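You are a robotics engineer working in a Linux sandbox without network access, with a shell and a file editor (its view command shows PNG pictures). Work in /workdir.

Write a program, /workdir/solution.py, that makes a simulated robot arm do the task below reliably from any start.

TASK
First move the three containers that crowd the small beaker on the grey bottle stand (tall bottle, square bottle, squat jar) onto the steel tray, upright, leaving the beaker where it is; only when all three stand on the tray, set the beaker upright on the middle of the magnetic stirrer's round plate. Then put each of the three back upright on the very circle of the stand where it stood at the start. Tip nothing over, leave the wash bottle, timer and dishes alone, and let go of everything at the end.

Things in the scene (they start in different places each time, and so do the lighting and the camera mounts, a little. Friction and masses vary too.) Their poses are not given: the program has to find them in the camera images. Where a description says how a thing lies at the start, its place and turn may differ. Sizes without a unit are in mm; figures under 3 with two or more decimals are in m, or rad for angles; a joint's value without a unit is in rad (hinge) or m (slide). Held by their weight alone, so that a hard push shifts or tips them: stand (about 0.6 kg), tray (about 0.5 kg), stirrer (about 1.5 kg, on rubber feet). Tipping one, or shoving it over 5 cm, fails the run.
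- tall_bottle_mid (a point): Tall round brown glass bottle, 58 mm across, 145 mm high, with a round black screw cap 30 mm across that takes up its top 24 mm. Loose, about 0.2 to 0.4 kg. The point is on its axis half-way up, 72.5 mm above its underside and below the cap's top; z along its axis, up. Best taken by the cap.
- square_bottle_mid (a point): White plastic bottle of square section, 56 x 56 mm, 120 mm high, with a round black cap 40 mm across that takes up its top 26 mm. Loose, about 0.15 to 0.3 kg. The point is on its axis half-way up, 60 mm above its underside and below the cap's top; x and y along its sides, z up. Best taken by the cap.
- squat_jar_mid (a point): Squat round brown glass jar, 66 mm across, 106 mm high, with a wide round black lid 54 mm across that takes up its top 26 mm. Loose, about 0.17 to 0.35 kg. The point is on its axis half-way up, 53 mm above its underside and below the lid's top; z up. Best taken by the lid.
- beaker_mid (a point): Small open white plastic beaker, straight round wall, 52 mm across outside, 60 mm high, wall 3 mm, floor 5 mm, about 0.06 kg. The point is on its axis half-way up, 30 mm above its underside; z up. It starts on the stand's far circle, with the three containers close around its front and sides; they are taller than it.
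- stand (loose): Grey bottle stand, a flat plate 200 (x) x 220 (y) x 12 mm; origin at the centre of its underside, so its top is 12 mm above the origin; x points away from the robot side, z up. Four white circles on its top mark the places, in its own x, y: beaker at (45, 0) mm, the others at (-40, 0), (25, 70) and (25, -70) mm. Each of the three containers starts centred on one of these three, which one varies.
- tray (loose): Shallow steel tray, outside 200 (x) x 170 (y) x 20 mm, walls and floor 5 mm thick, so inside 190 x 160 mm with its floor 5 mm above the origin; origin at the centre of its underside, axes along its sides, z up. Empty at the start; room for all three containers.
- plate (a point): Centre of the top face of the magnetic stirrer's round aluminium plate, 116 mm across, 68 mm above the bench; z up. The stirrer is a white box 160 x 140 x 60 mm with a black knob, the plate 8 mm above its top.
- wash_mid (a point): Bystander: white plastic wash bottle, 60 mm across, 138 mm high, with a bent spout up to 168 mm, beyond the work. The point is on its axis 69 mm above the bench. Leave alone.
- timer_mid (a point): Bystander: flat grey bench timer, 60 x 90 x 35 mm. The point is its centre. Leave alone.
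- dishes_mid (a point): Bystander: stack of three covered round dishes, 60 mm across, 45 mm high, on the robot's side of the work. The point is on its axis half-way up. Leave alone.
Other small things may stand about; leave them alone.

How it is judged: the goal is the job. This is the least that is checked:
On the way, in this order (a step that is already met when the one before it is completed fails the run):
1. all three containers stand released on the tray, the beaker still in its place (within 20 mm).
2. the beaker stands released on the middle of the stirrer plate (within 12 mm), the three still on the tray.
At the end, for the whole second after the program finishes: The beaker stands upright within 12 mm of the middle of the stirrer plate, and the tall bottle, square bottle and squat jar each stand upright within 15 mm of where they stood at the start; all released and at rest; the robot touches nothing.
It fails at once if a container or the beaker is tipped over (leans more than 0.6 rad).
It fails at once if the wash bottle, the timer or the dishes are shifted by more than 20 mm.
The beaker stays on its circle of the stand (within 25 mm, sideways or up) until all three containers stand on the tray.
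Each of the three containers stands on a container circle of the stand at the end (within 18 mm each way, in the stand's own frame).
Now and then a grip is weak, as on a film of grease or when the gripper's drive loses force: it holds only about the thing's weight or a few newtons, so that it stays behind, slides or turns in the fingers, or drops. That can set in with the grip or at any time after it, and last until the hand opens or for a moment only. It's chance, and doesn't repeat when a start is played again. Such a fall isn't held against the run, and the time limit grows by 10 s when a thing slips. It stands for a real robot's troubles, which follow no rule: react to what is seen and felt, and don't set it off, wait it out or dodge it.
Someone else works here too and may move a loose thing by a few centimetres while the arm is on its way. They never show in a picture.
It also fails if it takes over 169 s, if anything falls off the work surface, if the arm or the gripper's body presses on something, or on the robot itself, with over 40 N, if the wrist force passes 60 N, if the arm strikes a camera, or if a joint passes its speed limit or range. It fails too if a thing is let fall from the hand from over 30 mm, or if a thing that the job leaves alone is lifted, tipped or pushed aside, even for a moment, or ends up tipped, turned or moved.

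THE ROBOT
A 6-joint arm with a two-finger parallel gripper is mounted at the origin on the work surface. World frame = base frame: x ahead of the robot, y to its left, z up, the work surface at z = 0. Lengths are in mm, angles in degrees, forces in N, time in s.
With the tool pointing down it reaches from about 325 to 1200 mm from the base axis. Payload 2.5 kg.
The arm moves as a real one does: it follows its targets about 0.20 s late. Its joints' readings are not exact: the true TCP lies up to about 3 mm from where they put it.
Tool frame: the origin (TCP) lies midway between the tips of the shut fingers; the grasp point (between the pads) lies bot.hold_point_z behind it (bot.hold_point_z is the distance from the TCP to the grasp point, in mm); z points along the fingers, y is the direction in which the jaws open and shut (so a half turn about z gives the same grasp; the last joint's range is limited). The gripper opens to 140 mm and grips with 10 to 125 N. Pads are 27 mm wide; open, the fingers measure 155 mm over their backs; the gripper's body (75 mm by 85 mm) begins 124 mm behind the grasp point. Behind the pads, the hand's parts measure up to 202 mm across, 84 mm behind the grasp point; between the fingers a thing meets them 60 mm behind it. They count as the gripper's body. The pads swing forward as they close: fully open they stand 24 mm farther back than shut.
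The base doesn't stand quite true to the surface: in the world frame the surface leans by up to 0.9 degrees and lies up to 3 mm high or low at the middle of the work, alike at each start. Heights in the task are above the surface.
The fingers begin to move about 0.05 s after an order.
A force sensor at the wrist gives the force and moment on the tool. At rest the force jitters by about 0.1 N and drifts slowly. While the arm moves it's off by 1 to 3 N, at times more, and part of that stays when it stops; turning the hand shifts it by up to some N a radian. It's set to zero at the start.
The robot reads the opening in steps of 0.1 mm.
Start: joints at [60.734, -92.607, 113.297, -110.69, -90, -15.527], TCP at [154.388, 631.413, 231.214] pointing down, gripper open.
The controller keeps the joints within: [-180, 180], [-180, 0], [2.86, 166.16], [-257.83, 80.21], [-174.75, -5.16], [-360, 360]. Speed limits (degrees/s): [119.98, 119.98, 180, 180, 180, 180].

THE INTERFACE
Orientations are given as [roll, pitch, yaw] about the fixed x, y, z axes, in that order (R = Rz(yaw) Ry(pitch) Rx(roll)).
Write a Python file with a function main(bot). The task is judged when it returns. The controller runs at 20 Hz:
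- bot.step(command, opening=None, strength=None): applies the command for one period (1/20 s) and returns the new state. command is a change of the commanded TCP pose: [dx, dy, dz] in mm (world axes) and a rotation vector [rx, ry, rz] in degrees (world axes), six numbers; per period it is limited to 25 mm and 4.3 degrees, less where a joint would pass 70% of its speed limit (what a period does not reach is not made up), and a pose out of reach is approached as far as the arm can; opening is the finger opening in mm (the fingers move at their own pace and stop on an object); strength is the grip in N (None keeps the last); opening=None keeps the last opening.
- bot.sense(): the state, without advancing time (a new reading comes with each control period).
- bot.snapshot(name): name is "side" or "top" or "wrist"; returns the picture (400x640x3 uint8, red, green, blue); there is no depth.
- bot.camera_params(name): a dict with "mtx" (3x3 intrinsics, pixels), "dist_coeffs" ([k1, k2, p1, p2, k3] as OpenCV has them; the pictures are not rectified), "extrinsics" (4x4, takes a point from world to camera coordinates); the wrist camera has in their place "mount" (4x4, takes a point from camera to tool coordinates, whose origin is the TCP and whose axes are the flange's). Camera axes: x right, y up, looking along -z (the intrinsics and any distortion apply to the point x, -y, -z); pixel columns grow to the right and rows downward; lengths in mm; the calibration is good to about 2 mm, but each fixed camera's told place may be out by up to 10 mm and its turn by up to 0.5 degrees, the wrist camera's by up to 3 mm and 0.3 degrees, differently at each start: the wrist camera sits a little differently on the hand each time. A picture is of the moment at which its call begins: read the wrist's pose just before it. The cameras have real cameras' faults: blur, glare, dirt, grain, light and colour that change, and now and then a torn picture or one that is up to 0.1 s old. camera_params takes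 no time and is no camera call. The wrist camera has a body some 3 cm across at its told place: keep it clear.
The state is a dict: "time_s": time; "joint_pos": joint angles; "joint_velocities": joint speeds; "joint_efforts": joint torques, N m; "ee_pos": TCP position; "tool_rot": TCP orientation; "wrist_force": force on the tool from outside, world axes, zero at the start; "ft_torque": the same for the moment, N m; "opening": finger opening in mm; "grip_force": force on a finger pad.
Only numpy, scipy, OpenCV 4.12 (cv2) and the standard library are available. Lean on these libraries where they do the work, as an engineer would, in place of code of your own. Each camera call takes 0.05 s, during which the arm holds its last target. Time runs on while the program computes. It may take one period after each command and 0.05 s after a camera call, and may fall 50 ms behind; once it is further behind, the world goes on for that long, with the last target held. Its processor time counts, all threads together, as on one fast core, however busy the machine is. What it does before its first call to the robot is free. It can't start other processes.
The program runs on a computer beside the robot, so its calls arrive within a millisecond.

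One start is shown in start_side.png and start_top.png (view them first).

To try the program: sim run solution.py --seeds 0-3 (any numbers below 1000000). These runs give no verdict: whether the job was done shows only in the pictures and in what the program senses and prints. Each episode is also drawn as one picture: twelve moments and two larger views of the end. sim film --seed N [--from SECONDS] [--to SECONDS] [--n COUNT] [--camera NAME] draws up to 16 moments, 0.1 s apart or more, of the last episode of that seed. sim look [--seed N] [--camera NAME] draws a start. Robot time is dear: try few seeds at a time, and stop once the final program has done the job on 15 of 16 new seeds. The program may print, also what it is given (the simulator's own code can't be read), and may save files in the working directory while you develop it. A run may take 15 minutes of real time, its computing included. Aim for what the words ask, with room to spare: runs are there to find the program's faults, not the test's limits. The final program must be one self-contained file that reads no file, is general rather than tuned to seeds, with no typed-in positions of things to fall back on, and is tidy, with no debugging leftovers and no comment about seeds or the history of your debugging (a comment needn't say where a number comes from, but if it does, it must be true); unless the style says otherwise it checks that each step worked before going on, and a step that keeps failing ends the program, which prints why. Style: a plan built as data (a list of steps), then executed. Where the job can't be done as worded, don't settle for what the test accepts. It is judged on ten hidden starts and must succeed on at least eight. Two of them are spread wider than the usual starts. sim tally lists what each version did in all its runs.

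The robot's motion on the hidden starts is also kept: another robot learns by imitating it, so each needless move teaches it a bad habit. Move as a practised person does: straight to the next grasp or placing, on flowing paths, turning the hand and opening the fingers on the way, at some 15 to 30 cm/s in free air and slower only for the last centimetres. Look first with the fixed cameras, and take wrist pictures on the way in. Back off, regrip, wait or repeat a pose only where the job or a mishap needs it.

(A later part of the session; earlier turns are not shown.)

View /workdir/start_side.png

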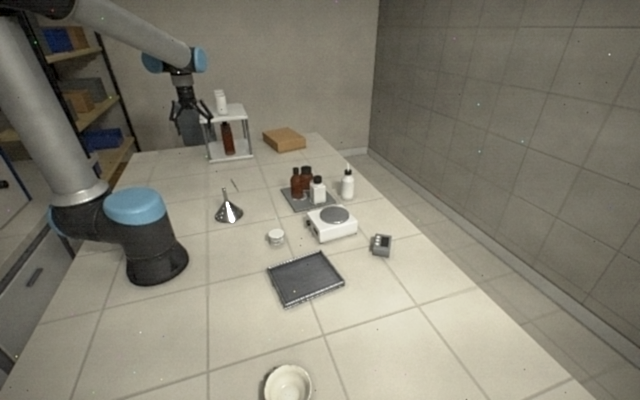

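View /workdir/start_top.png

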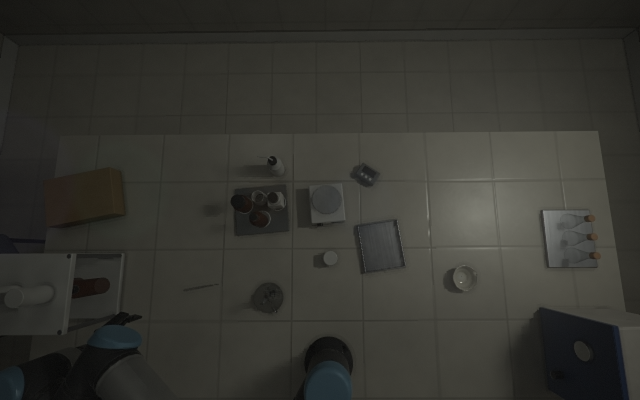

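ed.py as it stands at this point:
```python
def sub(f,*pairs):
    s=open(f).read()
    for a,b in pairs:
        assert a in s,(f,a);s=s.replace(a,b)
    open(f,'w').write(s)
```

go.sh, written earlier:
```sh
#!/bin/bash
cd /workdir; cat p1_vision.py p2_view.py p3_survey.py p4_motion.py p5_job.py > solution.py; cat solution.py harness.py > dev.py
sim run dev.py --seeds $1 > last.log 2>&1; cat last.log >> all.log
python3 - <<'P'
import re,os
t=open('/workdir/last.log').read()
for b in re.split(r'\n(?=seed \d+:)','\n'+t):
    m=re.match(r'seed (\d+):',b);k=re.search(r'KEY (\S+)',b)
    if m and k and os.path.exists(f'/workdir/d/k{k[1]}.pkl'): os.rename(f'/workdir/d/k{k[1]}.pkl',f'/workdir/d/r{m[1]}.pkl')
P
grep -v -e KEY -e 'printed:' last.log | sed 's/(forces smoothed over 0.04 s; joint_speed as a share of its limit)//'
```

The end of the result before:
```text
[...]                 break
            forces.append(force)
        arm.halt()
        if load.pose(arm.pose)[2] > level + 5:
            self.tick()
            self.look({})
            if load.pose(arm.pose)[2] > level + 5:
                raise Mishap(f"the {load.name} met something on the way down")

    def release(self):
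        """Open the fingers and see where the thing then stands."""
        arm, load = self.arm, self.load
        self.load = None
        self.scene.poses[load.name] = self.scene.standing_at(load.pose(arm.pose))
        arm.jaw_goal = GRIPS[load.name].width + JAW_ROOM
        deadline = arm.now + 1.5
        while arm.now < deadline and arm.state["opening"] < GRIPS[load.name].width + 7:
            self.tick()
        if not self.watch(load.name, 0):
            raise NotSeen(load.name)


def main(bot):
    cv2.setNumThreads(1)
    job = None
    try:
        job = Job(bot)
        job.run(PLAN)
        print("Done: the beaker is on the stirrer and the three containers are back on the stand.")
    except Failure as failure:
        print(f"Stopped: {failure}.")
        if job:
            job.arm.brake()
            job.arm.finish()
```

```bash
cd /workdir && ls && cat go.sh && cat harness.py && awk 'length>100{print FILENAME": "FNR": "$0}' p[1-5]_*.py; grep -n "solid" p2_view.py
```

```bash
cd /workdir && cat p5_job.py
```

```text
a.png
all.log
an.py
b.png
co.py
d
dev.py
ed.py
exp.py
exp_tail.py
go.sh
harness.py
last.log
m.png
m2.png
m_side.png
m_top.png
p1_vision.py
p2_view.py
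p3_survey.py
p4_motion.py
p5_job.py
p_side.png
p_top.png
p_wrist.png
pics
probe.log
probe.py
probe2.py
probe3.py
rect.py
solution.py
start_side.png
start_top.png
t1.py
t10.py
t2.py
t3.py
t4.py
t5.py
t6.py
t7.py
t8.py
t9.py
t_util.py
#!/bin/bash
cd /workdir; cat p1_vision.py p2_view.py p3_survey.py p4_motion.py p5_job.py > solution.py; cat solution.py harness.py > dev.py
sim run dev.py --seeds $1 > last.log 2>&1; cat last.log >> all.log
python3 - <<'P'
import re,os
t=open('/workdir/last.log').read()
for b in re.split(r'\n(?=seed \d+:)','\n'+t):
    m=re.match(r'seed (\d+):',b);k=re.search(r'KEY (\S+)',b)
    if m and k and os.path.exists(f'/workdir/d/k{k[1]}.pkl'): os.rename(f'/workdir/d/k{k[1]}.pkl',f'/workdir/d/r{m[1]}.pkl')
P
grep -v -e KEY -e 'printed:' last.log | sed 's/(forces smoothed over 0.04 s; joint_speed as a share of its limit)//'


import pickle as _pk, time as _tm, traceback as _tb
_main = main
_L = dict(steps=[], pics=[], fits=[], ev=[], hand=[])
import os as _os
_F = eval(open('/workdir/faults.txt').read()) if _os.path.exists('/workdir/faults.txt') else {}
_done = {}
def _fault(b, opening, strength):
    # {n-th place(): (seconds after it starts, seconds it lasts)}: the fingers go slack
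    pl = [e for e in _L['ev'] if e[1] == 'place']; j = _L.get('job'); t = b.sense()['time_s']
    n = len(pl)
    pk = [e for e in _L['ev'] if e[1] == 'pick']; key = 'm%d' % len(pk)
    if key in _F and key not in _done and not j.load:
        # make the belief wrong by a few cm, as if the thing had just been moved
        name, (dist, dx, dy) = pk[-1][2][0], _F[key]; sc = j.scene; d = np.array([dx, dy, 0, 0.])
        if name in sc.poses and apart(j.arm.pose, sc.poses[name]) < dist:
            _done[key] = 1; sc.poses[name] = sc.poses[name] + d; tr = sc.tracks[name]; tr.agreed = [x._replace(pose=x.pose + d) for x in tr.agreed]; print('SHIFT', name, round(t, 1))
    if n in _F and j.load and 0 <= t - pl[-1][0] - _F[n][0] < _F[n][1]:
        if n not in _done: _done[n] = (t, b.sense()['opening'] + 1.6); print('INJECT', n, j.load.name, round(t, 2), j.arm.pose.round(0))
        if t - _done[n][0] < .25: return _done[n][1], strength
    return opening, strength
class _Bot:
    def __init__(s, b): s.b = b; s.hold_point_z = b.hold_point_z
    def sense(s): return s.b.sense()
    def camera_params(s, n): return s.b.camera_params(n)
    def snapshot(s, n):
        st = s.b.sense(); I = s.b.snapshot(n); _L['pics'].append((n, st, I)); return I
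    def step(s, c, opening=None, strength=None):
        opening, strength = _fault(s.b, opening, strength)
        st = s.b.step(c, opening=opening, strength=strength); _L['steps'].append((c, opening, strength, st)); return st
def _wrap(cls, name):
    f = getattr(cls, name, None)
    if f is None: return
    def g(self, *a, **k):
        _L['job'] = self if cls is Job else _L.get('job')
        _L['ev'].append((_B.sense()['time_s'], name, [str(x) for x in a]))
        return f(self, *a, **k)
    setattr(cls, name, g)
for _n in ('pick', 'place', 'land', 'release', 'search', 'recover'): _wrap(Job, _n)
_wrap(Arm, 'travel'); _wrap(Arm, 'halt'); _wrap(Arm, 'stop')
_loc = Scene.locate
def _locate(self, view, covers, name, *a, **k):
    t = _tm.process_time(); f = _loc(self, view, covers, name, *a, **k)
    _L['fits'].append((len(_L['pics']) - 1, name, tuple(f), _tm.process_time() - t)); return f
Scene.locate = _locate
_obs = Job.look
def _observe(self, *a):
    try: return _obs(self, *a)
    finally:
        if self.load: _L['hand'].append((len(_L['pics']) - 1, self.load.name, np.r_[self.load.offset, self.load.slid], self.arm.pose.copy(), (getattr(self, 'hand_fit', 0), self.load.misreading)))
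Job.look = _observe
def main(bot):
    global _B
    _B = bot
    try: _main(_Bot(bot))
    except Exception: print(_tb.format_exc()[-900:])
    finally:
        j = _L.pop('job', None); key = '%.2f' % bot.camera_params('top')['extrinsics'][0, 3]
        _L['params'] = {n: bot.camera_params(n) for n in ('top', 'side', 'wrist')}
        if j:
            sc = j.scene; _L['mount'] = sc.mount; _L['poses'] = sc.poses
            try:
                out = []
                for n in CONTAINERS:
                    s, c = sc.start_of(n); p = relative(sc.poses[n], sc.poses['stand'])
                    out.append('%s start %s end %s m %.1f' % (n[:4], (s - c).round(1), (p - c).round(1), home_margin(p, s, c)))
                print('RES', ' | '.join(out), '| beaker %.1f' % apart(sc.poses['beaker'], sc.poses['stirrer']))
            except Exception as e: print('nores', e)
        _L['pics'] = [(n, s, cv2.imencode('.jpg', I, [1, 93, cv2.IMWRITE_JPEG_SAMPLING_FACTOR, cv2.IMWRITE_JPEG_SAMPLING_FACTOR_444])[1]) for n, s, I in _L['pics']]
        print('KEY', key)
        _pk.dump(_L, open('/workdir/d/k%s.pkl' % key, 'wb'))
p1_vision.py: 34: # The wrist camera's lasting turn against its told mount, measured from the parallax in its pictures.
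p2_view.py: 68:             found.append([a[keep] for a in (spots, at, normals, np.tile(part.look, (part.count, 1)))])
p5_job.py: 152:         """Where a container stood at the start and the centre of its circle, in the stand's frame."""
40:    def hide(self, solids):
41:        """Ignore the parts of the picture that these convex solids cover."""
43:        for solid in solids:
44:            hull = cv2.convexHull(np.rint(self.project(solid)).astype(np.int32))
```

```text


# ------------------------------------------------------------------------------------- scene

# A thing as one wrist picture showed it, with the spread in mm to be expected of that.
Sighting = namedtuple("Sighting", "time pose spread")


class Track:
    """The sightings of one thing. Single pictures may be torn or late, so a pose is believed only
    once two in a row agree on it."""

    def __init__(self):
        self.agreed, self.odd, self.in_doubt = [], None, False

    def estimate(self, now):
        spreads = np.array([seen.spread + 0.1 * (now - seen.time) for seen in self.agreed])
        pose = np.average([seen.pose for seen in self.agreed], 0, spreads ** -3)
        return Sighting(now, pose, spreads.min())

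    def add(self, new):
        """Whether the sighting is accepted."""
        def agrees(other):
            return other is not None and apart(other.pose, new.pose) < 1 + other.spread + new.spread

        known = self.estimate(new.time) if self.agreed else None
        moved = known is None or apart(known.pose, new.pose) > 1 + 3 * new.spread
        if agrees(known):
            self.agreed.append(new)
        elif moved and agrees(self.odd):
            self.agreed = [self.odd, new]
        else:
            self.odd, self.in_doubt = new, known is None or apart(known.pose, new.pose) > 12
            return False
        self.odd, self.in_doubt = None, False
        return True


class Scene:
    """Where things are believed to stand, kept up to date with the wrist camera."""

    def __init__(self, bot):
        self.bot = bot
        params = {name: bot.camera_params(name) for name in ("top", "side", "wrist")}
        pictures = {name: [bot.snapshot(name) for _ in range(3)] for name in params}
        self.wrist = params["wrist"]
        self.mount = wrist_mount(self.wrist, pictures["wrist"], bot.sense()["opening"])
        views = [fixed_view(params[name], pictures[name]) for name in ("top", "side")]
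        self.poses = survey(views)
        self.starts = identify(views, self.poses["stand"])
        for name, (spot, _) in self.starts.items():
            self.poses[name] = self.on("stand", spot)
        self.poses["beaker"] = self.on("stand", BEAKER_CIRCLE)
        self.start_readings = {name: [] for name in CONTAINERS}
        self.untouched = set(CONTAINERS)
        self.tracks = defaultdict(Track)

    def on(self, support, spot):
        """The pose of a thing that stands at a spot in a support's frame."""
        return np.r_[placed(spot, self.poses[support]), SUPPORTS[support], 0.0]

    def support_at(self, xy):
        for name, half_size in FOOTPRINTS.items():
            if (np.abs(relative(xy, self.poses[name])) < half_size).all():
                return name
        return None

    def standing_at(self, xy):
        return np.r_[xy[:2], SUPPORTS.get(self.support_at(xy), 0.0), 0.0]

    def around(self, pose):
        """What matters for a grasp or a placing at a pose, supports first."""
        return [name for name in (*SUPPORTS, *GRIPS, "wash bottle") if name in self.poses
                and apart(self.poses[name], pose) < (130 if name in SUPPORTS else 170)]

    def cylinders(self, without=None):
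        return [(*placed((x, y), pose), radius, pose[2] + top) for name, pose in self.poses.items()
                if name != without for x, y, radius, top in BULK.get(name, ())]

    def picture(self, arm):
        """Take a wrist picture; returns it with the solids of the hand that cover part of it."""
        arm.read(self.bot.sense())
        frame = tool_frame(arm.state)
        beaker = self.poses.get("beaker", arm.pose)
        shaded = apart(beaker, arm.pose) < 10 and arm.pose[2] < beaker[2] + 55
        view = View(self.bot.snapshot("wrist"), self.wrist, frame @ self.mount,
                    shapes=SHADED_SHAPES if shaded else SHAPES)
        return view, [points @ frame[:3, :3].T + frame[:3, 3]
                      for points in hand_solids(arm.state["opening"])]

    def locate(self, view, covers, name, reach):
        """Fit a thing where it was. Look further if it is not there, or if a reach is given."""
        view.hide(covers + [solid(other, self.poses[other]) for other in GRIPS
                            if other != name and other in self.poses])
        pose = self.poses[name]
        if view.judge(SHAPES[name], pose).visible < 0.25 and reach <= NEARBY:
            return NO_FIT
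        fit = view.find(name, pose, 5, stride=1.5)
        if reach or fit.quality < 0.6:
            fit = better(fit, view.find(name, pose, reach or NEARBY, stride=3))
        if name in SUPPORTS and reach and fit.quality < 0.55:
            fit = better(fit, view.find(name, pose, reach, (-12, -8, -4, 4, 8, 12), stride=4))
        if name in GRIPS and reach > NEARBY and fit.quality:
            ground = self.standing_at(fit.pose)
            fit = view.find(name, ground, 2 + abs(ground[2] - pose[2]) / 2)
        if fit.visible < 0.25 or fit.quality < (0.52 if apart(fit.pose, pose) < 6 else 0.6):
            return NO_FIT
        return fit

    def update(self, view, covers, reaches, arm):
        """Follow things in a picture."""
        seen = {}
        for name, reach in reaches.items():
            pose = self.locate(view, covers, name, reach).pose
            if pose is None:
                continue
            aside = apart(pose, arm.pose)
            smear = np.hypot(*arm.velocity[:2]) + abs(arm.velocity[2]) * (0.2 + aside / 250)
            seen[name] = Sighting(arm.now, pose, 0.5 + 0.015 * smear + 0.006 * aside)
            first = not any(track.agreed for track in self.tracks.values())
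            if self.tracks[name].add(seen[name]):
                self.believe(name, self.tracks[name].estimate(arm.now).pose, first)
        if "stand" in seen:
            for name in self.untouched & set(seen):
                spot = relative(seen[name].pose, seen["stand"].pose)
                if apart(spot, self.starts[name][0]) < 10:
                    self.start_readings[name].append((spot, seen[name].spread ** -3))

    def believe(self, name, pose, first):
        """Take a new pose. The very first one takes the fixed cameras' error out of all the
        others too, and a support that has been moved takes along what stands on it."""
        old = self.poses[name]
        for other, there in self.poses.items():
            if first and apart(old, pose) < 20:
                self.poses[other] = there + (pose - old) * (1, 1, 0, 0)
            elif other in GRIPS and apart(old, pose) > 12 and self.support_at(there) == name:
                self.poses[other] = np.r_[placed(relative(there, old), pose), there[2:]]
                self.tracks.pop(other, None)
        self.poses[name] = pose

    def fresh(self, name, since):
        """Whether a thing's pose has been confirmed since a time, and not put in doubt again."""
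        track = self.tracks[name]
        return bool(track.agreed) and track.agreed[-1].time >= since and not track.in_doubt

    def forget(self, name):
        del self.poses[name]
        self.tracks.pop(name, None)
        self.untouched.discard(name)

    def start_of(self, name):
        """Where a container stood at the start and the centre of its circle, in the stand's frame."""
        spot, circle = self.starts[name]
        if self.start_readings[name]:
            spots, weights = zip(*self.start_readings[name])
            spot = np.average(spots, 0, weights)
        return spot, circle


def home_margin(spots, start, circle):
    """By how much spots are within 15 mm of the start and 18 mm each way of the circle's centre."""
    return np.minimum(15 - np.linalg.norm(spots - start, axis=-1),
                      18 - np.abs(spots - circle).max(-1))


def home_spot(start, circle):
    """The circle's centre or, for a container that began well off it, the spot nearest to the
    centre that is also close enough to where it began. None if there is no such spot."""
    axis = np.arange(-18, 18.1, 0.25)
    spots = circle + np.dstack(np.meshgrid(axis, axis)).reshape(-1, 2)
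    margins = home_margin(spots, start, circle)
    if margins.max() < 0:
        return None
    spots = spots[margins >= min(margins.max(), 3.5)]
    return spots[np.linalg.norm(spots - circle, axis=1).argmin()]


# --------------------------------------------------------------------------------------- job

Put = namedtuple("Put", "thing support")
Check = namedtuple("Check", "puts")

TO_TRAY = [Put(name, "tray") for name in CONTAINERS]  # tallest first, which frees the hand's way
TO_PLATE = [Put("beaker", "stirrer")]
TO_STAND = [Put(name, "stand") for name in reversed(CONTAINERS)]
PLAN = [*TO_TRAY, Check(TO_TRAY), *TO_PLATE, *TO_STAND, Check(TO_PLATE + TO_STAND)]

TRIES = 5
LOOK_EVERY = 0.2


class Mishap(Exception):
    """A try at a step went wrong; another may work."""


class NotSeen(Mishap):
    def __init__(self, name):
        super().__init__(f"the {name} is not where it was expected")
        self.name = name


class Slipping(Mishap):
    """The grip gives way while the thing is still over the place it was taken from."""


class Dropped(Mishap):
    """The fingers have closed on nothing."""


@dataclass
class Load:
    """The thing in the hand."""
    name: str
    origin: np.ndarray  # where it stood
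    offset: np.ndarray  # of its underside from the TCP, in the frame of the hand's pose
    slid: float = 0.0  # how far down the fingers
    misreading: float = 0.0  # the slide that the picture showed when there was none
    weak_periods: int = 0
    lifting: bool = True  # still over its origin
    alarmed: bool = False  # a weak grip has been noticed

    def pose(self, hand):
        return np.r_[placed(self.offset, hand), 0.0] - self.slid * UP

    def seen_slide(self, view, hand):
        """How far down the fingers a picture shows it, or as far as before if that is unclear."""
        pose = self.pose(hand)
        fit = view.find_height(self.name, pose)
        if fit.quality < 0.55:
            return self.slid
        return self.slid + pose[2] - fit.pose[2] - self.misreading


class Job:
    def __init__(self, bot):
        self.scene = Scene(bot)
        self.arm = Arm(bot)
        self.load = None
        self.last_look = -np.inf
        self.tray_spots, self.home_spots = self.tray_layout(), {}

    def run(self, plan):
        for step in plan:
            if isinstance(step, Put):
                self.put(step)
            else:
                self.check(step)
        highest = max(top for *_, top in self.scene.cylinders())
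        self.arm.add((highest + 20 - self.arm.goal[2]) * UP, RISE)
        self.arm.finish()

    # -- where things belong

    def tray_layout(self):
        """The tray's places, mirrored to keep the first bottle out of the way of the other two
        and the lowest grasp away from the wash bottle."""
        poses = self.scene.poses
        wash, stand = (relative(poses[name], poses["tray"]) for name in ("wash bottle", "stand"))
        shunned = stand if np.linalg.norm(wash) > 200 else -wash
        mirror = -np.copysign(1, (wash[0], shunned[1]))
        return {name: mirror * spot for name, spot in TRAY_PLACES.items()}

    def tray_spot(self, name):
        """A container's place on the tray, or the roomiest spot if another has got in the way."""
        poses = self.scene.poses
        grid = np.mgrid[-66:67:3, -51:52:3].reshape(2, -1).T
        spots = np.vstack([self.tray_spots[name], grid])
        room = (FOOTPRINTS["tray"] - np.abs(spots)).min(1)
        for other in set(CONTAINERS) & set(poses) - {name}:
            distances = np.linalg.norm(spots - relative(poses[other], poses["tray"]), axis=1)
            room = np.minimum(room, distances - RADII[other])
        if room[0] < RADII[name] + 4:
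            self.tray_spots[name] = spots[room.argmax()]
        return self.tray_spots[name]

    def home(self, name):
        if name not in self.home_spots:
            start, circle = self.scene.start_of(name)
            spot = home_spot(start, circle)
            if spot is None or apart(spot, circle) > 1:
                print(f"The {name} began {apart(start, circle):.0f} mm off its circle's centre; "
                      + ("no spot is near enough to both, so it goes on the centre." if spot is None
                         else f"it goes back {apart(spot, circle):.0f} mm off it."))
            self.home_spots[name] = circle if spot is None else spot
        return self.home_spots[name]

    def spot(self, step):
        """Where a step puts its thing, in the support's frame."""
        if step.support == "tray":
            return self.tray_spot(step.thing)
        return self.home(step.thing) if step.support == "stand" else np.zeros(2)

    def met(self, step, slack=0.0):
        """Whether a step's thing was last seen standing where the step puts it."""
        pose = self.scene.poses.get(step.thing)
        if pose is None or abs(pose[2] - SUPPORTS[step.support]) > 3:
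            return False
        spot = relative(pose, self.scene.poses[step.support])
        if step.support == "tray":
            return bool((FOOTPRINTS["tray"] - np.abs(spot) > 26 - slack).all())
        wanted = self.spot(step)
        if step.support == "stand":
            reached, best = home_margin(np.array([spot, wanted]), *self.scene.start_of(step.thing))
            if best >= 0 and reached < min(1.5, best - 1.5) - slack:
                return False
        return apart(spot, wanted) < 7 + slack

    # -- steps

    def put(self, step):
        mishap = None
        for _ in range(TRIES):
            try:
                if mishap:
                    self.recover(mishap)
                if not self.met(step):
                    if not self.load:
                        self.pick(step.thing)
                    self.place(step)
                if self.met(step):
                    return
                raise Mishap(f"the {step.thing} came to stand off its place")
            except Mishap as error:
                mishap = error
                print(f"At {self.arm.now:.1f} s {mishap}.")
        raise Failure(f"could not put the {step.thing} on the {step.support}: {mishap}")

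    def check(self, check):
        """Do again any of the steps whose result has been upset since."""
        for _ in range(TRIES):
            unmet = [step for step in check.puts if not self.met(step, slack=1.5)]
            if not unmet:
                return
            print(f"At {self.arm.now:.1f} s the {unmet[0].thing} is no longer in its place.")
            self.put(unmet[0])
        raise Failure(f"the {unmet[0].thing} does not stay on the {unmet[0].support}")

    def pick(self, name):
        arm, scene, grip = self.arm, self.scene, GRIPS[name]
        opening = grip.width + JAW_ROOM

        def grasp_pose():
            pose = scene.poses[name] + grip.height * UP
            pose[3] = Clearance(scene.cylinders(name), opening).best_yaw(pose)
            return pose

        overlap = BULK[name][-1][3] - grip.height
        change = (grasp_pose() - arm.goal) * (1, 1, 1, 0)
        if scene.fresh(name, arm.now - 0.5) and np.hypot(*change[:2]) < 6 and change[2] > -60:
            arm.add(change, CLOSE_IN)  # a regrip: the fingers are there already
        else:
            self.approach(name, grasp_pose, opening, above=overlap + 15, look_until=overlap + 6)
        free, deadline = arm.state["wrist_force"][2], arm.end + 0.6
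        while arm.now < deadline and np.abs(arm.pose - arm.goal).max() > 2.5:
            self.tick()
            if arm.state["wrist_force"][2] - free > 8:
                arm.halt()
                arm.origin = arm.origin + 10 * UP
                raise NotSeen(name)
        arm.jaw_goal, arm.strength = grip.width - 15, grip.force
        deadline = arm.now + 1.0
        while arm.now < deadline and arm.state["grip_force"] < 0.7 * grip.force:
            self.tick()
        if abs(arm.state["opening"] - grip.width) > 5:
            arm.jaw_goal = opening
            arm.finish()
            raise NotSeen(name)
        self.take_stock(name)

    def take_stock(self, name):
        """See how a thing sits in the fingers that have just closed on it."""
        arm, scene = self.arm, self.scene
        origin = scene.poses[name]
        scene.forget(name)
        view, covers = scene.picture(arm)
        view.hide(covers)
        fit = view.find(name, np.r_[arm.pose[:2], origin[2:]], 4, stride=1)
        offset = relative(fit.pose, arm.pose) if fit.quality > 0.5 else (0, 0)
        self.load = Load(name, origin, np.r_[offset, origin[2] - arm.pose[2]])
        self.load.misreading = self.load.seen_slide(view, arm.pose)
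        self.last_look = arm.now + PERIOD

    def place(self, step):
        opening = GRIPS[step.thing].width + JAW_ROOM

        def release_pose():
            spot = self.scene.on(step.support, self.spot(step))
            pose = spot + GRIPS[step.thing].height * UP
            hand = np.r_[0, 0, 0, Clearance(self.scene.cylinders(), opening).best_yaw(pose)]
            short = 3.5 if self.load.alarmed else 1.2
            return spot - self.load.pose(hand) + hand + short * UP

        self.approach(step.support, release_pose, opening, above=27, look_until=15)
        self.land(SUPPORTS[step.support])
        self.release()

    def recover(self, mishap):
        """Get back to where every thing is either held or seen standing."""
        arm, scene, load = self.arm, self.scene, self.load
        if isinstance(mishap, Slipping):
            arm.stop()
            for _ in range(6):
                self.tick()
            self.look({})
            change = (load.origin - load.pose(arm.goal)) * (1, 1, 1, 0)
            arm.add(change + min(2, -change[2]) * UP, CLOSE_IN)
            self.land(load.origin[2])
            self.release()
        elif isinstance(mishap, Dropped):
            self.load = None
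            arm.stop()
            if arm.velocity[2] < 0:
                arm.origin = arm.origin + 10 * UP  # keep off its top
            arm.jaw_goal = GRIPS[load.name].width + JAW_ROOM
            scene.poses[load.name] = load.origin if load.lifting else scene.standing_at(arm.pose)
            arm.finish()
            if not self.watch(load.name, NEARBY):
                self.search(load.name)
        elif isinstance(mishap, NotSeen):
            self.search(mishap.name)

    # -- sensing

    def tick(self):
        """One control period, minding the grip."""
        arm, load = self.arm, self.load
        arm.tick()
        if not load:
            return
        grip = GRIPS[load.name]
        if arm.state["opening"] < grip.width - 7:
            raise Dropped(f"the {load.name} slipped out of the fingers")
        weak = arm.state["grip_force"] < 0.5 * grip.force
        load.weak_periods = load.weak_periods + 1 if weak else 0
        load.lifting = load.lifting and apart(arm.pose, load.origin) < 10
        if not load.alarmed and (load.weak_periods >= 3 or load.slid > 3):
            load.alarmed = True
            if load.lifting:
                raise Slipping(f"the {load.name} slides in the fingers")
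            print(f"At {arm.now:.1f} s the grip on the {load.name} gives way; squeezing harder.")
            arm.strength = grip.force + 25

    def look(self, reaches):
        """One wrist picture: follows the thing in the hand, and others to within a reach."""
        arm, load = self.arm, self.load
        view, covers = self.scene.picture(arm)
        self.last_look = arm.now
        if load:
            view.hide(covers)
            slide = load.seen_slide(view, arm.pose)
            if abs(slide - load.slid) > 2:
                load.slid = max(slide, 0.0)
            covers = covers + [solid(load.name, load.pose(arm.pose))]
        self.scene.update(view, covers, reaches, arm)

    def watch(self, name, reach):
        """Take pictures until two agree on where a thing stands."""
        since = self.arm.now
        for _ in range(6):
            self.look({name: reach})
            if self.scene.fresh(name, since):
                return True
            self.tick()
        return False

    def search(self, name):
        """Look for a thing from above the place where it was last believed to be."""
        arm = self.arm
        vantage = np.r_[self.scene.poses[name][:2], 270 if self.load else 220, 0]
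        arm.travel(vantage, self.clearance(arm.opening))
        end = arm.end + 0.3
        while arm.now < end:
            self.tick()
        if not self.watch(name, 140):
            raise Failure(f"the {name} is not to be seen standing upright near where it was")

    # -- moves

    def clearance(self, opening):
        load = self.load
        hanging = load and (RADII[load.name], load.slid - load.offset[2])
        return Clearance(self.scene.cylinders(), opening, hanging)

    def approach(self, target, final_pose, opening, above, look_until):
        """Travel to a pose, steering by pictures of the target taken on the way. The descent
        from just above it follows without a stop if the pictures agree by then. Returns with the
        last millimetres still under way."""
        arm, scene = self.arm, self.scene
        start, goal = arm.pose, final_pose()
        seen_from_close = scene.fresh(target, arm.now - 0.5) and apart(start, goal) < 150
        widest = max(opening, min(arm.state["opening"], 80))
        arm.travel(goal + above * UP, self.clearance(widest))
        descending, deadline = False, arm.end + 4
        while not descending or arm.pose[2] > goal[2] + look_until:
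            distance, waited = apart(arm.pose, goal), arm.now - self.last_look + 0.01
            if not self.load and (apart(arm.pose, start) > 15 or distance < 15):
                arm.jaw_goal = opening
            if distance < 240 and waited > LOOK_EVERY:
                self.look(dict.fromkeys(scene.around(goal), 0) | {target: NEARBY})
                new = final_pose()
                if descending or abs(new[3] - goal[3]) <= 10:
                    new[3] = goal[3]
                change, goal = new - goal, new
                if descending and np.hypot(*change[:2]) > 5:
                    arm.stop()
                    arm.travel(goal + above * UP, self.clearance(widest))
                    descending = False
                else:
                    arm.nudge(change)
                    if not descending and self.clearance(widest).blocked(arm.forecast(), 5, 6):
                        arm.travel(goal + above * UP, self.clearance(widest))
            elif self.load and waited > (2 if self.load.lifting else 3) * LOOK_EVERY:
                self.look({})
            left = arm.command(arm.now) - arm.goal
            arriving = np.hypot(*left[:2]) < 3 and -3 < left[2] < 20 and abs(left[3]) < 2
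            sure = scene.fresh(target, 0 if seen_from_close else arm.now - 0.7)
            if not descending and arriving and sure and distance < 20:
                arm.add(-above * UP, CLOSE_IN)
                descending = True
            if arm.now > deadline + 2 * descending:
                raise NotSeen(target)
            self.tick()

    def land(self, level):
        """Let the descent run out and creep on until the thing in the hand is felt to stand."""
        arm, load = self.arm, self.load
        arm.strokes.append(Stroke.by(-8 * UP, max(arm.now, arm.end - 0.15), CREEP))
        forces = [arm.state["wrist_force"][2]]
        while arm.end > arm.now:
            self.tick()
            force, gap = arm.state["wrist_force"][2], load.pose(arm.pose)[2] - level
            if force - np.median(forces[-12:]) > (2 if gap < 2.5 else 4.5):
                break
            forces.append(force)
        arm.halt()
        if load.pose(arm.pose)[2] > level + 5:
            self.tick()
            self.look({})
            if load.pose(arm.pose)[2] > level + 5:
                raise Mishap(f"the {load.name} met something on the way down")

    def release(self):
        """Open the fingers and see where the thing then stands."""
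        arm, load = self.arm, self.load
        self.load = None
        self.scene.poses[load.name] = self.scene.standing_at(load.pose(arm.pose))
        arm.jaw_goal = GRIPS[load.name].width + JAW_ROOM
        deadline = arm.now + 1.5
        while arm.now < deadline and arm.state["opening"] < GRIPS[load.name].width + 7:
            self.tick()
        if not self.watch(load.name, 0):
            raise NotSeen(load.name)


def main(bot):
    cv2.setNumThreads(1)
    job = None
    try:
        job = Job(bot)
        job.run(PLAN)
        print("Done: the beaker is on the stirrer and the three containers are back on the stand.")
    except Failure as failure:
        print(f"Stopped: {failure}.")
        if job:
            job.arm.brake()
            job.arm.finish()
```

```bash
cd /workdir && sed -n 30,38p p1_vision.py; sed -n 38,72p p2_view.py; grep -n "class Arm" -A130 p4_motion.py
```

```text


# The work surface in the robot's base frame, measured by touching it with the fingertips.
BENCH = transform(Rotation.from_rotvec([-0.00588, -0.00805, 0.0]), [0.0, 0.0, -4.13])
# The wrist camera's lasting turn against its told mount, measured from the parallax in its pictures.
WRIST_TILT = Rotation.from_rotvec([0.3, 0.5, 0.0], degrees=True).as_matrix()


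def turned(points, yaw):
        return xy * self.matrix.diagonal()[:2] + self.matrix[:2, 2]

    def hide(self, solids):
        """Ignore the parts of the picture that these convex solids cover."""
        mask = np.pad(np.ones(np.subtract(self.slopes.shape[:2], 6), np.uint8), 3)
        for solid in solids:
            hull = cv2.convexHull(np.rint(self.project(solid)).astype(np.int32))
            cv2.fillConvexPoly(mask, hull, 0)
        self.mask = cv2.erode(mask, np.ones((3, 3), np.uint8))
        self.open_slopes = cv2.copyTo(self.slopes, self.mask)

    def outline(self, shape, pose):
        """Evenly spaced places on the outline of a shape, with their outward normals."""
        found, covers = [], []
        for part in shape:
            points = placed(part.points, pose)
            pixels = self.project(points).astype(np.float32)
            loop = cv2.convexHull(pixels, returnPoints=False).ravel()
            loop = np.r_[loop, loop[0]]
            sides = np.diff(pixels[loop], axis=0)
            lengths = np.linalg.norm(sides, axis=1) + 1e-6
            ends = np.cumsum(lengths)
            along = (np.arange(part.count) + 0.5) / part.count * ends[-1]
            side = np.searchsorted(ends, along)
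            share = ((ends[side] - along) / lengths[side])[:, None]
            spots = points[loop[side]] * share + points[loop[side + 1]] * (1 - share)
            at = self.project(spots)
            normals = sides[side][:, ::-1] * (1, -1) / lengths[side, None]
            keep = [all(cv2.pointPolygonTest(cover, tuple(p), True) < -1.5 for cover in covers)
                    for p in at]
            found.append([a[keep] for a in (spots, at, normals, np.tile(part.look, (part.count, 1)))])
            if part.hides:
                covers.append(pixels[loop])
        return Outline(*(np.vstack(column) for column in zip(*found)))

35:class Arm:
36-    """Plays strokes on the robot, with the tool pointing down at the bench."""
37-
38-    def __init__(self, bot):
39-        self.bot = bot
40-        self.pose, self.velocity, self.now = None, np.zeros(4), np.inf
41-        self.read(bot.sense())
42-        self.sent = tool_frame(self.state)
43-        self.origin, self.strokes = self.pose, []
44-        self.opening = self.jaw_goal = self.state["opening"]
45-        self.strength = None
46-
47-    def read(self, state):
48-        frame = tool_frame(state)
49-        pose = np.r_[frame[:3, 3], np.degrees(np.arctan2(frame[1, 0], frame[0, 0]))]
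50-        if state["time_s"] > self.now:
51-            self.velocity = (pose - self.pose) / (state["time_s"] - self.now)
52-        self.state, self.pose, self.now = state, pose, state["time_s"]
53-
54-    @property
55-    def goal(self):
56-        return self.origin + sum(stroke.velocity * stroke.duration for stroke in self.strokes)
57-
58-    @property
59-    def end(self):
60-        return max([self.now] + [stroke.end for stroke in self.strokes])
61-
62-    def command(self, times, more=()):
63-        start = np.multiply.outer(np.ones_like(times), self.origin)
64-        return start + sum(stroke.at(times) for stroke in [*self.strokes, *more])
65-
66-    def forecast(self, more=()):
67-        """The poses that the arm will pass through, lagging behind its commands."""
68-        end = max([self.end] + [stroke.end for stroke in more])
69-        ahead = self.command(np.arange(self.now, end + 0.5, PERIOD), more) - self.pose
70-        return self.pose + lfilter([0.25], [1, -0.75], ahead, axis=0)
71-
72-    def add(self, change, pace):
73-        self.strokes.append(Stroke.by(change, self.now, pace))
74-
75-    def travel(self, goal, clearance):
76-        self.brake()
77-        self.strokes += route(self, goal, clearance)
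78-
79-    def nudge(self, change):
80-        """Blend a correction into the strokes under way."""
81-        if change.any():
82-            ramp = max(self.end - self.now - 0.8, np.abs(change).max() / 30)
83-            self.add(change, Pace(120, float(np.clip(ramp, 0.2, 0.6))))
84-
85-    def brake(self):
86-        """Let every stroke run out smoothly from now."""
87-        self.strokes = [stroke._replace(duration=min(stroke.duration, self.now - stroke.start))
88-                        for stroke in self.strokes if stroke.start < self.now]
89-
90-    def halt(self):
91-        """Stop where the arm is, at once: for when it has met something."""
92-        self.origin, self.strokes = self.pose, []
93-
94-    def stop(self):
95-        """Stop as soon as the arm can without having to come back down."""
96-        self.origin, self.strokes = (self.pose + self.command(self.now)) / 2, []
97-        self.origin[2] = max(self.origin[2], self.pose[2])
98-
99-    def tick(self):
100-        """Send one period's share of the strokes."""
101-        self.read(self.bot.sense())
102-        for stroke in self.strokes:
103-            if stroke.end < self.now:
104-                self.origin = self.origin + stroke.velocity * stroke.duration
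105-        self.strokes = [stroke for stroke in self.strokes if stroke.end >= self.now]
106-        pose = self.command(self.now + PERIOD)
107-        facing = Rotation.from_euler("xz", (180, pose[3]), degrees=True)
108-        sent = Rotation.from_matrix(self.sent[:3, :3])
109-        shift, turn = pose[:3] - self.sent[:3, 3], (facing * sent.inv()).as_rotvec(degrees=True)
110-        share = 1 / max(1, np.linalg.norm(shift) / 24.8, np.linalg.norm(turn) / 4)
111-        shift, turn = shift * share, turn * share
112-        self.sent = transform(Rotation.from_rotvec(turn, degrees=True) * sent,
113-                              self.sent[:3, 3] + shift)
114-        self.opening += np.clip(self.jaw_goal - self.opening, -5, 6)
115-        self.read(self.bot.step(np.r_[BENCH[:3, :3] @ shift, BENCH[:3, :3] @ turn].tolist(),
116-                                opening=float(self.opening), strength=self.strength))
117-
118-    def finish(self):
119-        """Play what is left of the strokes, and let the arm and the fingers catch up."""
120-        end = self.end + 0.25
121-        while self.now < end:
122-            self.tick()
123-
124-
125-class Clearance:
126-    """The room between the hand, with what it holds, and the things on the bench."""
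127-
128-    def __init__(self, cylinders, opening, load=None):
129-        half = opening / 2
130-        # Level slices: half sizes along the tool's x and y, rounding, height above the TCP.
131-        slices = [(14, half + 8, 0, 0), (18, half + 25, 0, 45), (20, half + 48, 0, 60),
132-                  (40, 75, 0, 125)]
133-        self.floor = 65.0  # above the low things that lie about
134-        if load:
135-            radius, hang = load
136-            slices.append((0, 0, radius, -hang))
137-            self.floor += hang
138-        self.slices, self.cylinders = np.array(slices, float), np.array(cylinders, float)
139-        self.touching = self.cylinders[:, 3] - self.slices[:, 3:]
140-
141-    def gaps(self, poses):
142-        """Sideways gaps [pose, slice, cylinder]."""
143-        offsets = (self.cylinders[:, :2] - poses[:, None, :2]) @ (1, 1j)
144-        offsets = (offsets * np.exp(-1j * np.radians(poses[:, 3:])))[:, None]
145-        x = np.maximum(np.abs(offsets.real) - self.slices[:, 0:1], 0)
146-        y = np.maximum(np.abs(offsets.imag) - self.slices[:, 1:2], 0)
147-        return np.hypot(x, y) - self.slices[:, 2:3] - self.cylinders[:, 2]
148-
149-    def best_yaw(self, pose):
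150-        """The yaw that leaves the hand ample room at a pose, as near as may be to zero: from
151-        there the wrist camera sees what lies ahead when the hand travels along the bench."""
152-        yaws = np.arange(-80.0, 101.0, 5)
153-        gaps = self.gaps(pose * (1, 1, 1, 0) + np.outer(yaws, (0, 0, 0, 1)))
154-        in_the_way = (self.touching + 6 > pose[2]) & (self.slices[:, 2:3] == 0)
155-        room = np.where(in_the_way, gaps, np.inf).min((1, 2))
156-        return yaws[(np.minimum(room, 18) - 0.12 * np.abs(yaws)).argmax()]
157-
158-    def heights(self, path, margin, shaft):
159-        """The least TCP height along a path. Within the shaft of either end it moves vertically."""
160-        gaps = self.gaps(path)
161-        at_ends = np.where(gaps[[0, -1]] > 3, gaps[[0, -1]] - 3, margin).min(0)
162-        least = np.where(gaps < np.minimum(margin, at_ends), self.touching + margin, 0).max((1, 2))
163-        away = np.linalg.norm(path[:, None, :2] - path[[0, -1], :2], axis=2).min(1)
164-        least = np.maximum(least, self.floor + margin - 15 - np.interp(away, (3, 25), (35, 0)))
165-        return np.where(away < shaft, 0, least)
```

```bash
cd /workdir && python3 - <<'E'
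from ed import sub
sub('p1_vision.py',("# The wrist camera's lasting turn against its told mount, measured from the parallax in its pictures.","# The wrist camera's lasting turn against its told mount, measured from parallax in its pictures."))
sub('p2_view.py',("""        for solid in solids:
            hull = cv2.convexHull(np.rint(self.project(solid)).astype(np.int32))""","""        for corners in solids:
            hull = cv2.convexHull(np.rint(self.project(corners)).astype(np.int32))"""),
("""            found.append([a[keep] for a in (spots, at, normals, np.tile(part.look, (part.count, 1)))])
""","""            looks = np.tile(part.look, (part.count, 1))
            found.append([column[keep] for column in (spots, at, normals, looks)])
"""))
sub('p4_motion.py',("""    def tick(self):
        \"\"\"Send one period's""","""    def flinch(self):
        \"\"\"Draw back upward at once, off the top of something.\"\"\"
        self.origin = self.origin + 10 * UP

    def tick(self):
        \"\"\"Send one period's"""))
sub('p5_job.py',('"""Where a container stood at the start and the centre of its circle, in the stand\'s frame."""','"""Where a container stood at the start, and its circle\'s centre, in the stand\'s frame."""'),
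("arm.origin = arm.origin + 10 * UP  # keep off its top","arm.flinch()"),
("arm.origin = arm.origin + 10 * UP\n","arm.flinch()\n"))
E
grep -n flinch p*.py; ls faults.txt; ./go.sh 200-207
```

```text
p4_motion.py:99:    def flinch(self):
p5_job.py:358:                arm.flinch()
p5_job.py:413:                arm.flinch()
seed 200: ran (57.0 s, 1.4 s of it while the program computed)
  peaks : {'wrist_N': 9.13, 'joint_speed': 0.24}
    At 29.6 s the grip on the beaker gives way; squeezing harder.
    Done: the beaker is on the stirrer and the three containers are back on the stand.
    RES tall start [0.8 0. ] end [-0.3 -0.6] m 13.8 | squa start [ 0.5 -0.1] end [-0.8 -0.5] m 13.7 | squa start [1.8 2.3] end [0.  0.5] m 12.5 | beaker 0.4
seed 201: ran (74.59 s, 1.39 s of it while the program computed)
  peaks : {'wrist_N': 7.46, 'joint_speed': 0.33}
    Done: the beaker is on the stirrer and the three containers are back on the stand.
    RES tall start [0.7 0. ] end [ 0.1 -0.2] m 14.3 | squa start [0.5 0.1] end [-0.4  0. ] m 14.1 | squa start [-4.2  9.3] end [-0.   0.2] m 5.0 | beaker 0.3
seed 202: ran (69.74 s, 1.39 s of it while the program computed)
  peaks : {'wrist_N': 8.13, 'joint_speed': 0.35}
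    At 37.2 s the grip on the beaker gives way; squeezing harder.
    Done: the beaker is on the stirrer and the three containers are back on the stand.
    RES tall start [ 0.4 -0.3] end [-0.1 -1. ] m 14.1 | squa start [ 0.  -1.1] end [-0.4 -0.7] m 14.3 | squa start [ 0.6 -0.2] end [-0.1 -0.9] m 14.0 | beaker 0.2
seed 203: ran (72.24 s, 1.39 s of it while the program computed)
  peaks : {'wrist_N': 9.57, 'joint_speed': 0.35}; upsets: ['tray was moved 23 mm at 12.4 s']
    The squat jar began 13 mm off its circle's centre; it goes back 2 mm off it.
    Done: the beaker is on the stirrer and the three containers are back on the stand.
    RES tall start [0.7 0.1] end [-0.1 -0.5] m 14.0 | squa start [-0.  -1.7] end [-0.2 -0.7] m 14.0 | squa start [ -5.5 -11.8] end [ 0.  -2.6] m 4.3 | beaker 0.4
seed 204: ran (62.84 s, 1.39 s of it while the program computed)
  peaks : {'wrist_N': 8.7, 'joint_speed': 0.35}
    The square bottle began 25 mm off its circle's centre; it goes back 14 mm off it.
    Done: the beaker is on the stirrer and the three containers are back on the stand.
    RES tall start [-7.1  3.6] end [-0.4 -0.8] m 7.0 | squa start [-16.5  19.1] end [-9.5  9. ] m 2.7 | squa start [ 0.8 -0.1] end [-0.6 -0.7] m 13.5 | beaker 0.3
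seed 205: ran (61.22 s, 1.47 s of it while the program computed)
  peaks : {'wrist_N': 10.68, 'joint_speed': 0.27}; upsets: ['tray was moved 21 mm at 7.1 s']
    Done: the beaker is on the stirrer and the three containers are back on the stand.
    RES tall start [0.4 0.4] end [-0.4 -0.1] m 14.1 | squa start [0.3 0. ] end [ 0.3 -0.1] m 14.8 | squa start [-0.1  0.4] end [-0.4  0.1] m 14.5 | beaker 0.3
seed 206: ran (62.02 s, 1.32 s of it while the program computed)
  peaks : {'wrist_N': 8.94, 'joint_speed': 0.36}; upsets: ['tray was moved 22 mm at 11.1 s']
    The square bottle began 26 mm off its circle's centre; it goes back 15 mm off it.
    Done: the beaker is on the stirrer and the three containers are back on the stand.
    RES tall start [ 0.7 -0.1] end [-0.3 -0.7] m 13.9 | squa start [ -6.9 -25.3] end [ -3.8 -14.5] m 3.5 | squa start [ 0.4 -0.5] end [-0.2 -0.5] m 14.4 | beaker 0.3
seed 207: ran (68.37 s, 1.62 s of it while the program computed)
  peaks : {'wrist_N': 10.34, 'joint_speed': 0.27}; upsets: ['tray was moved 16 mm at 8.1 s']
    The square bottle began 13 mm off its circle's centre; it goes back 2 mm off it.
    Done: the beaker is on the stirrer and the three containers are back on the stand.
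    RES tall start [ 0.6 -0.5] end [ 0.4 -0.4] m 14.8 | squa start [-7.3 11.2] end [-1.3  1.7] m 3.7 | squa start [ 0.3 -0.3] end [-0.  -0.6] m 14.5 | beaker 0.4
seed 200 drawn, picture: /workdir/pics/film_94_200.png
seed 201 drawn, picture: /workdir/pics/film_94_201.png
seed 202 drawn, picture: /workdir/pics/film_94_202.png
seed 203 drawn, picture: /workdir/pics/film_94_203.png
seed 204 drawn, picture: /workdir/pics/film_94_204.png
seed 205 drawn, picture: /workdir/pics/film_94_205.png
seed 206 drawn, picture: /workdir/pics/film_94_206.png
seed 207 drawn, picture: /workdir/pics/film_94_207.png
8 run
ls: cannot access 'faults.txt': No such file or directory
```

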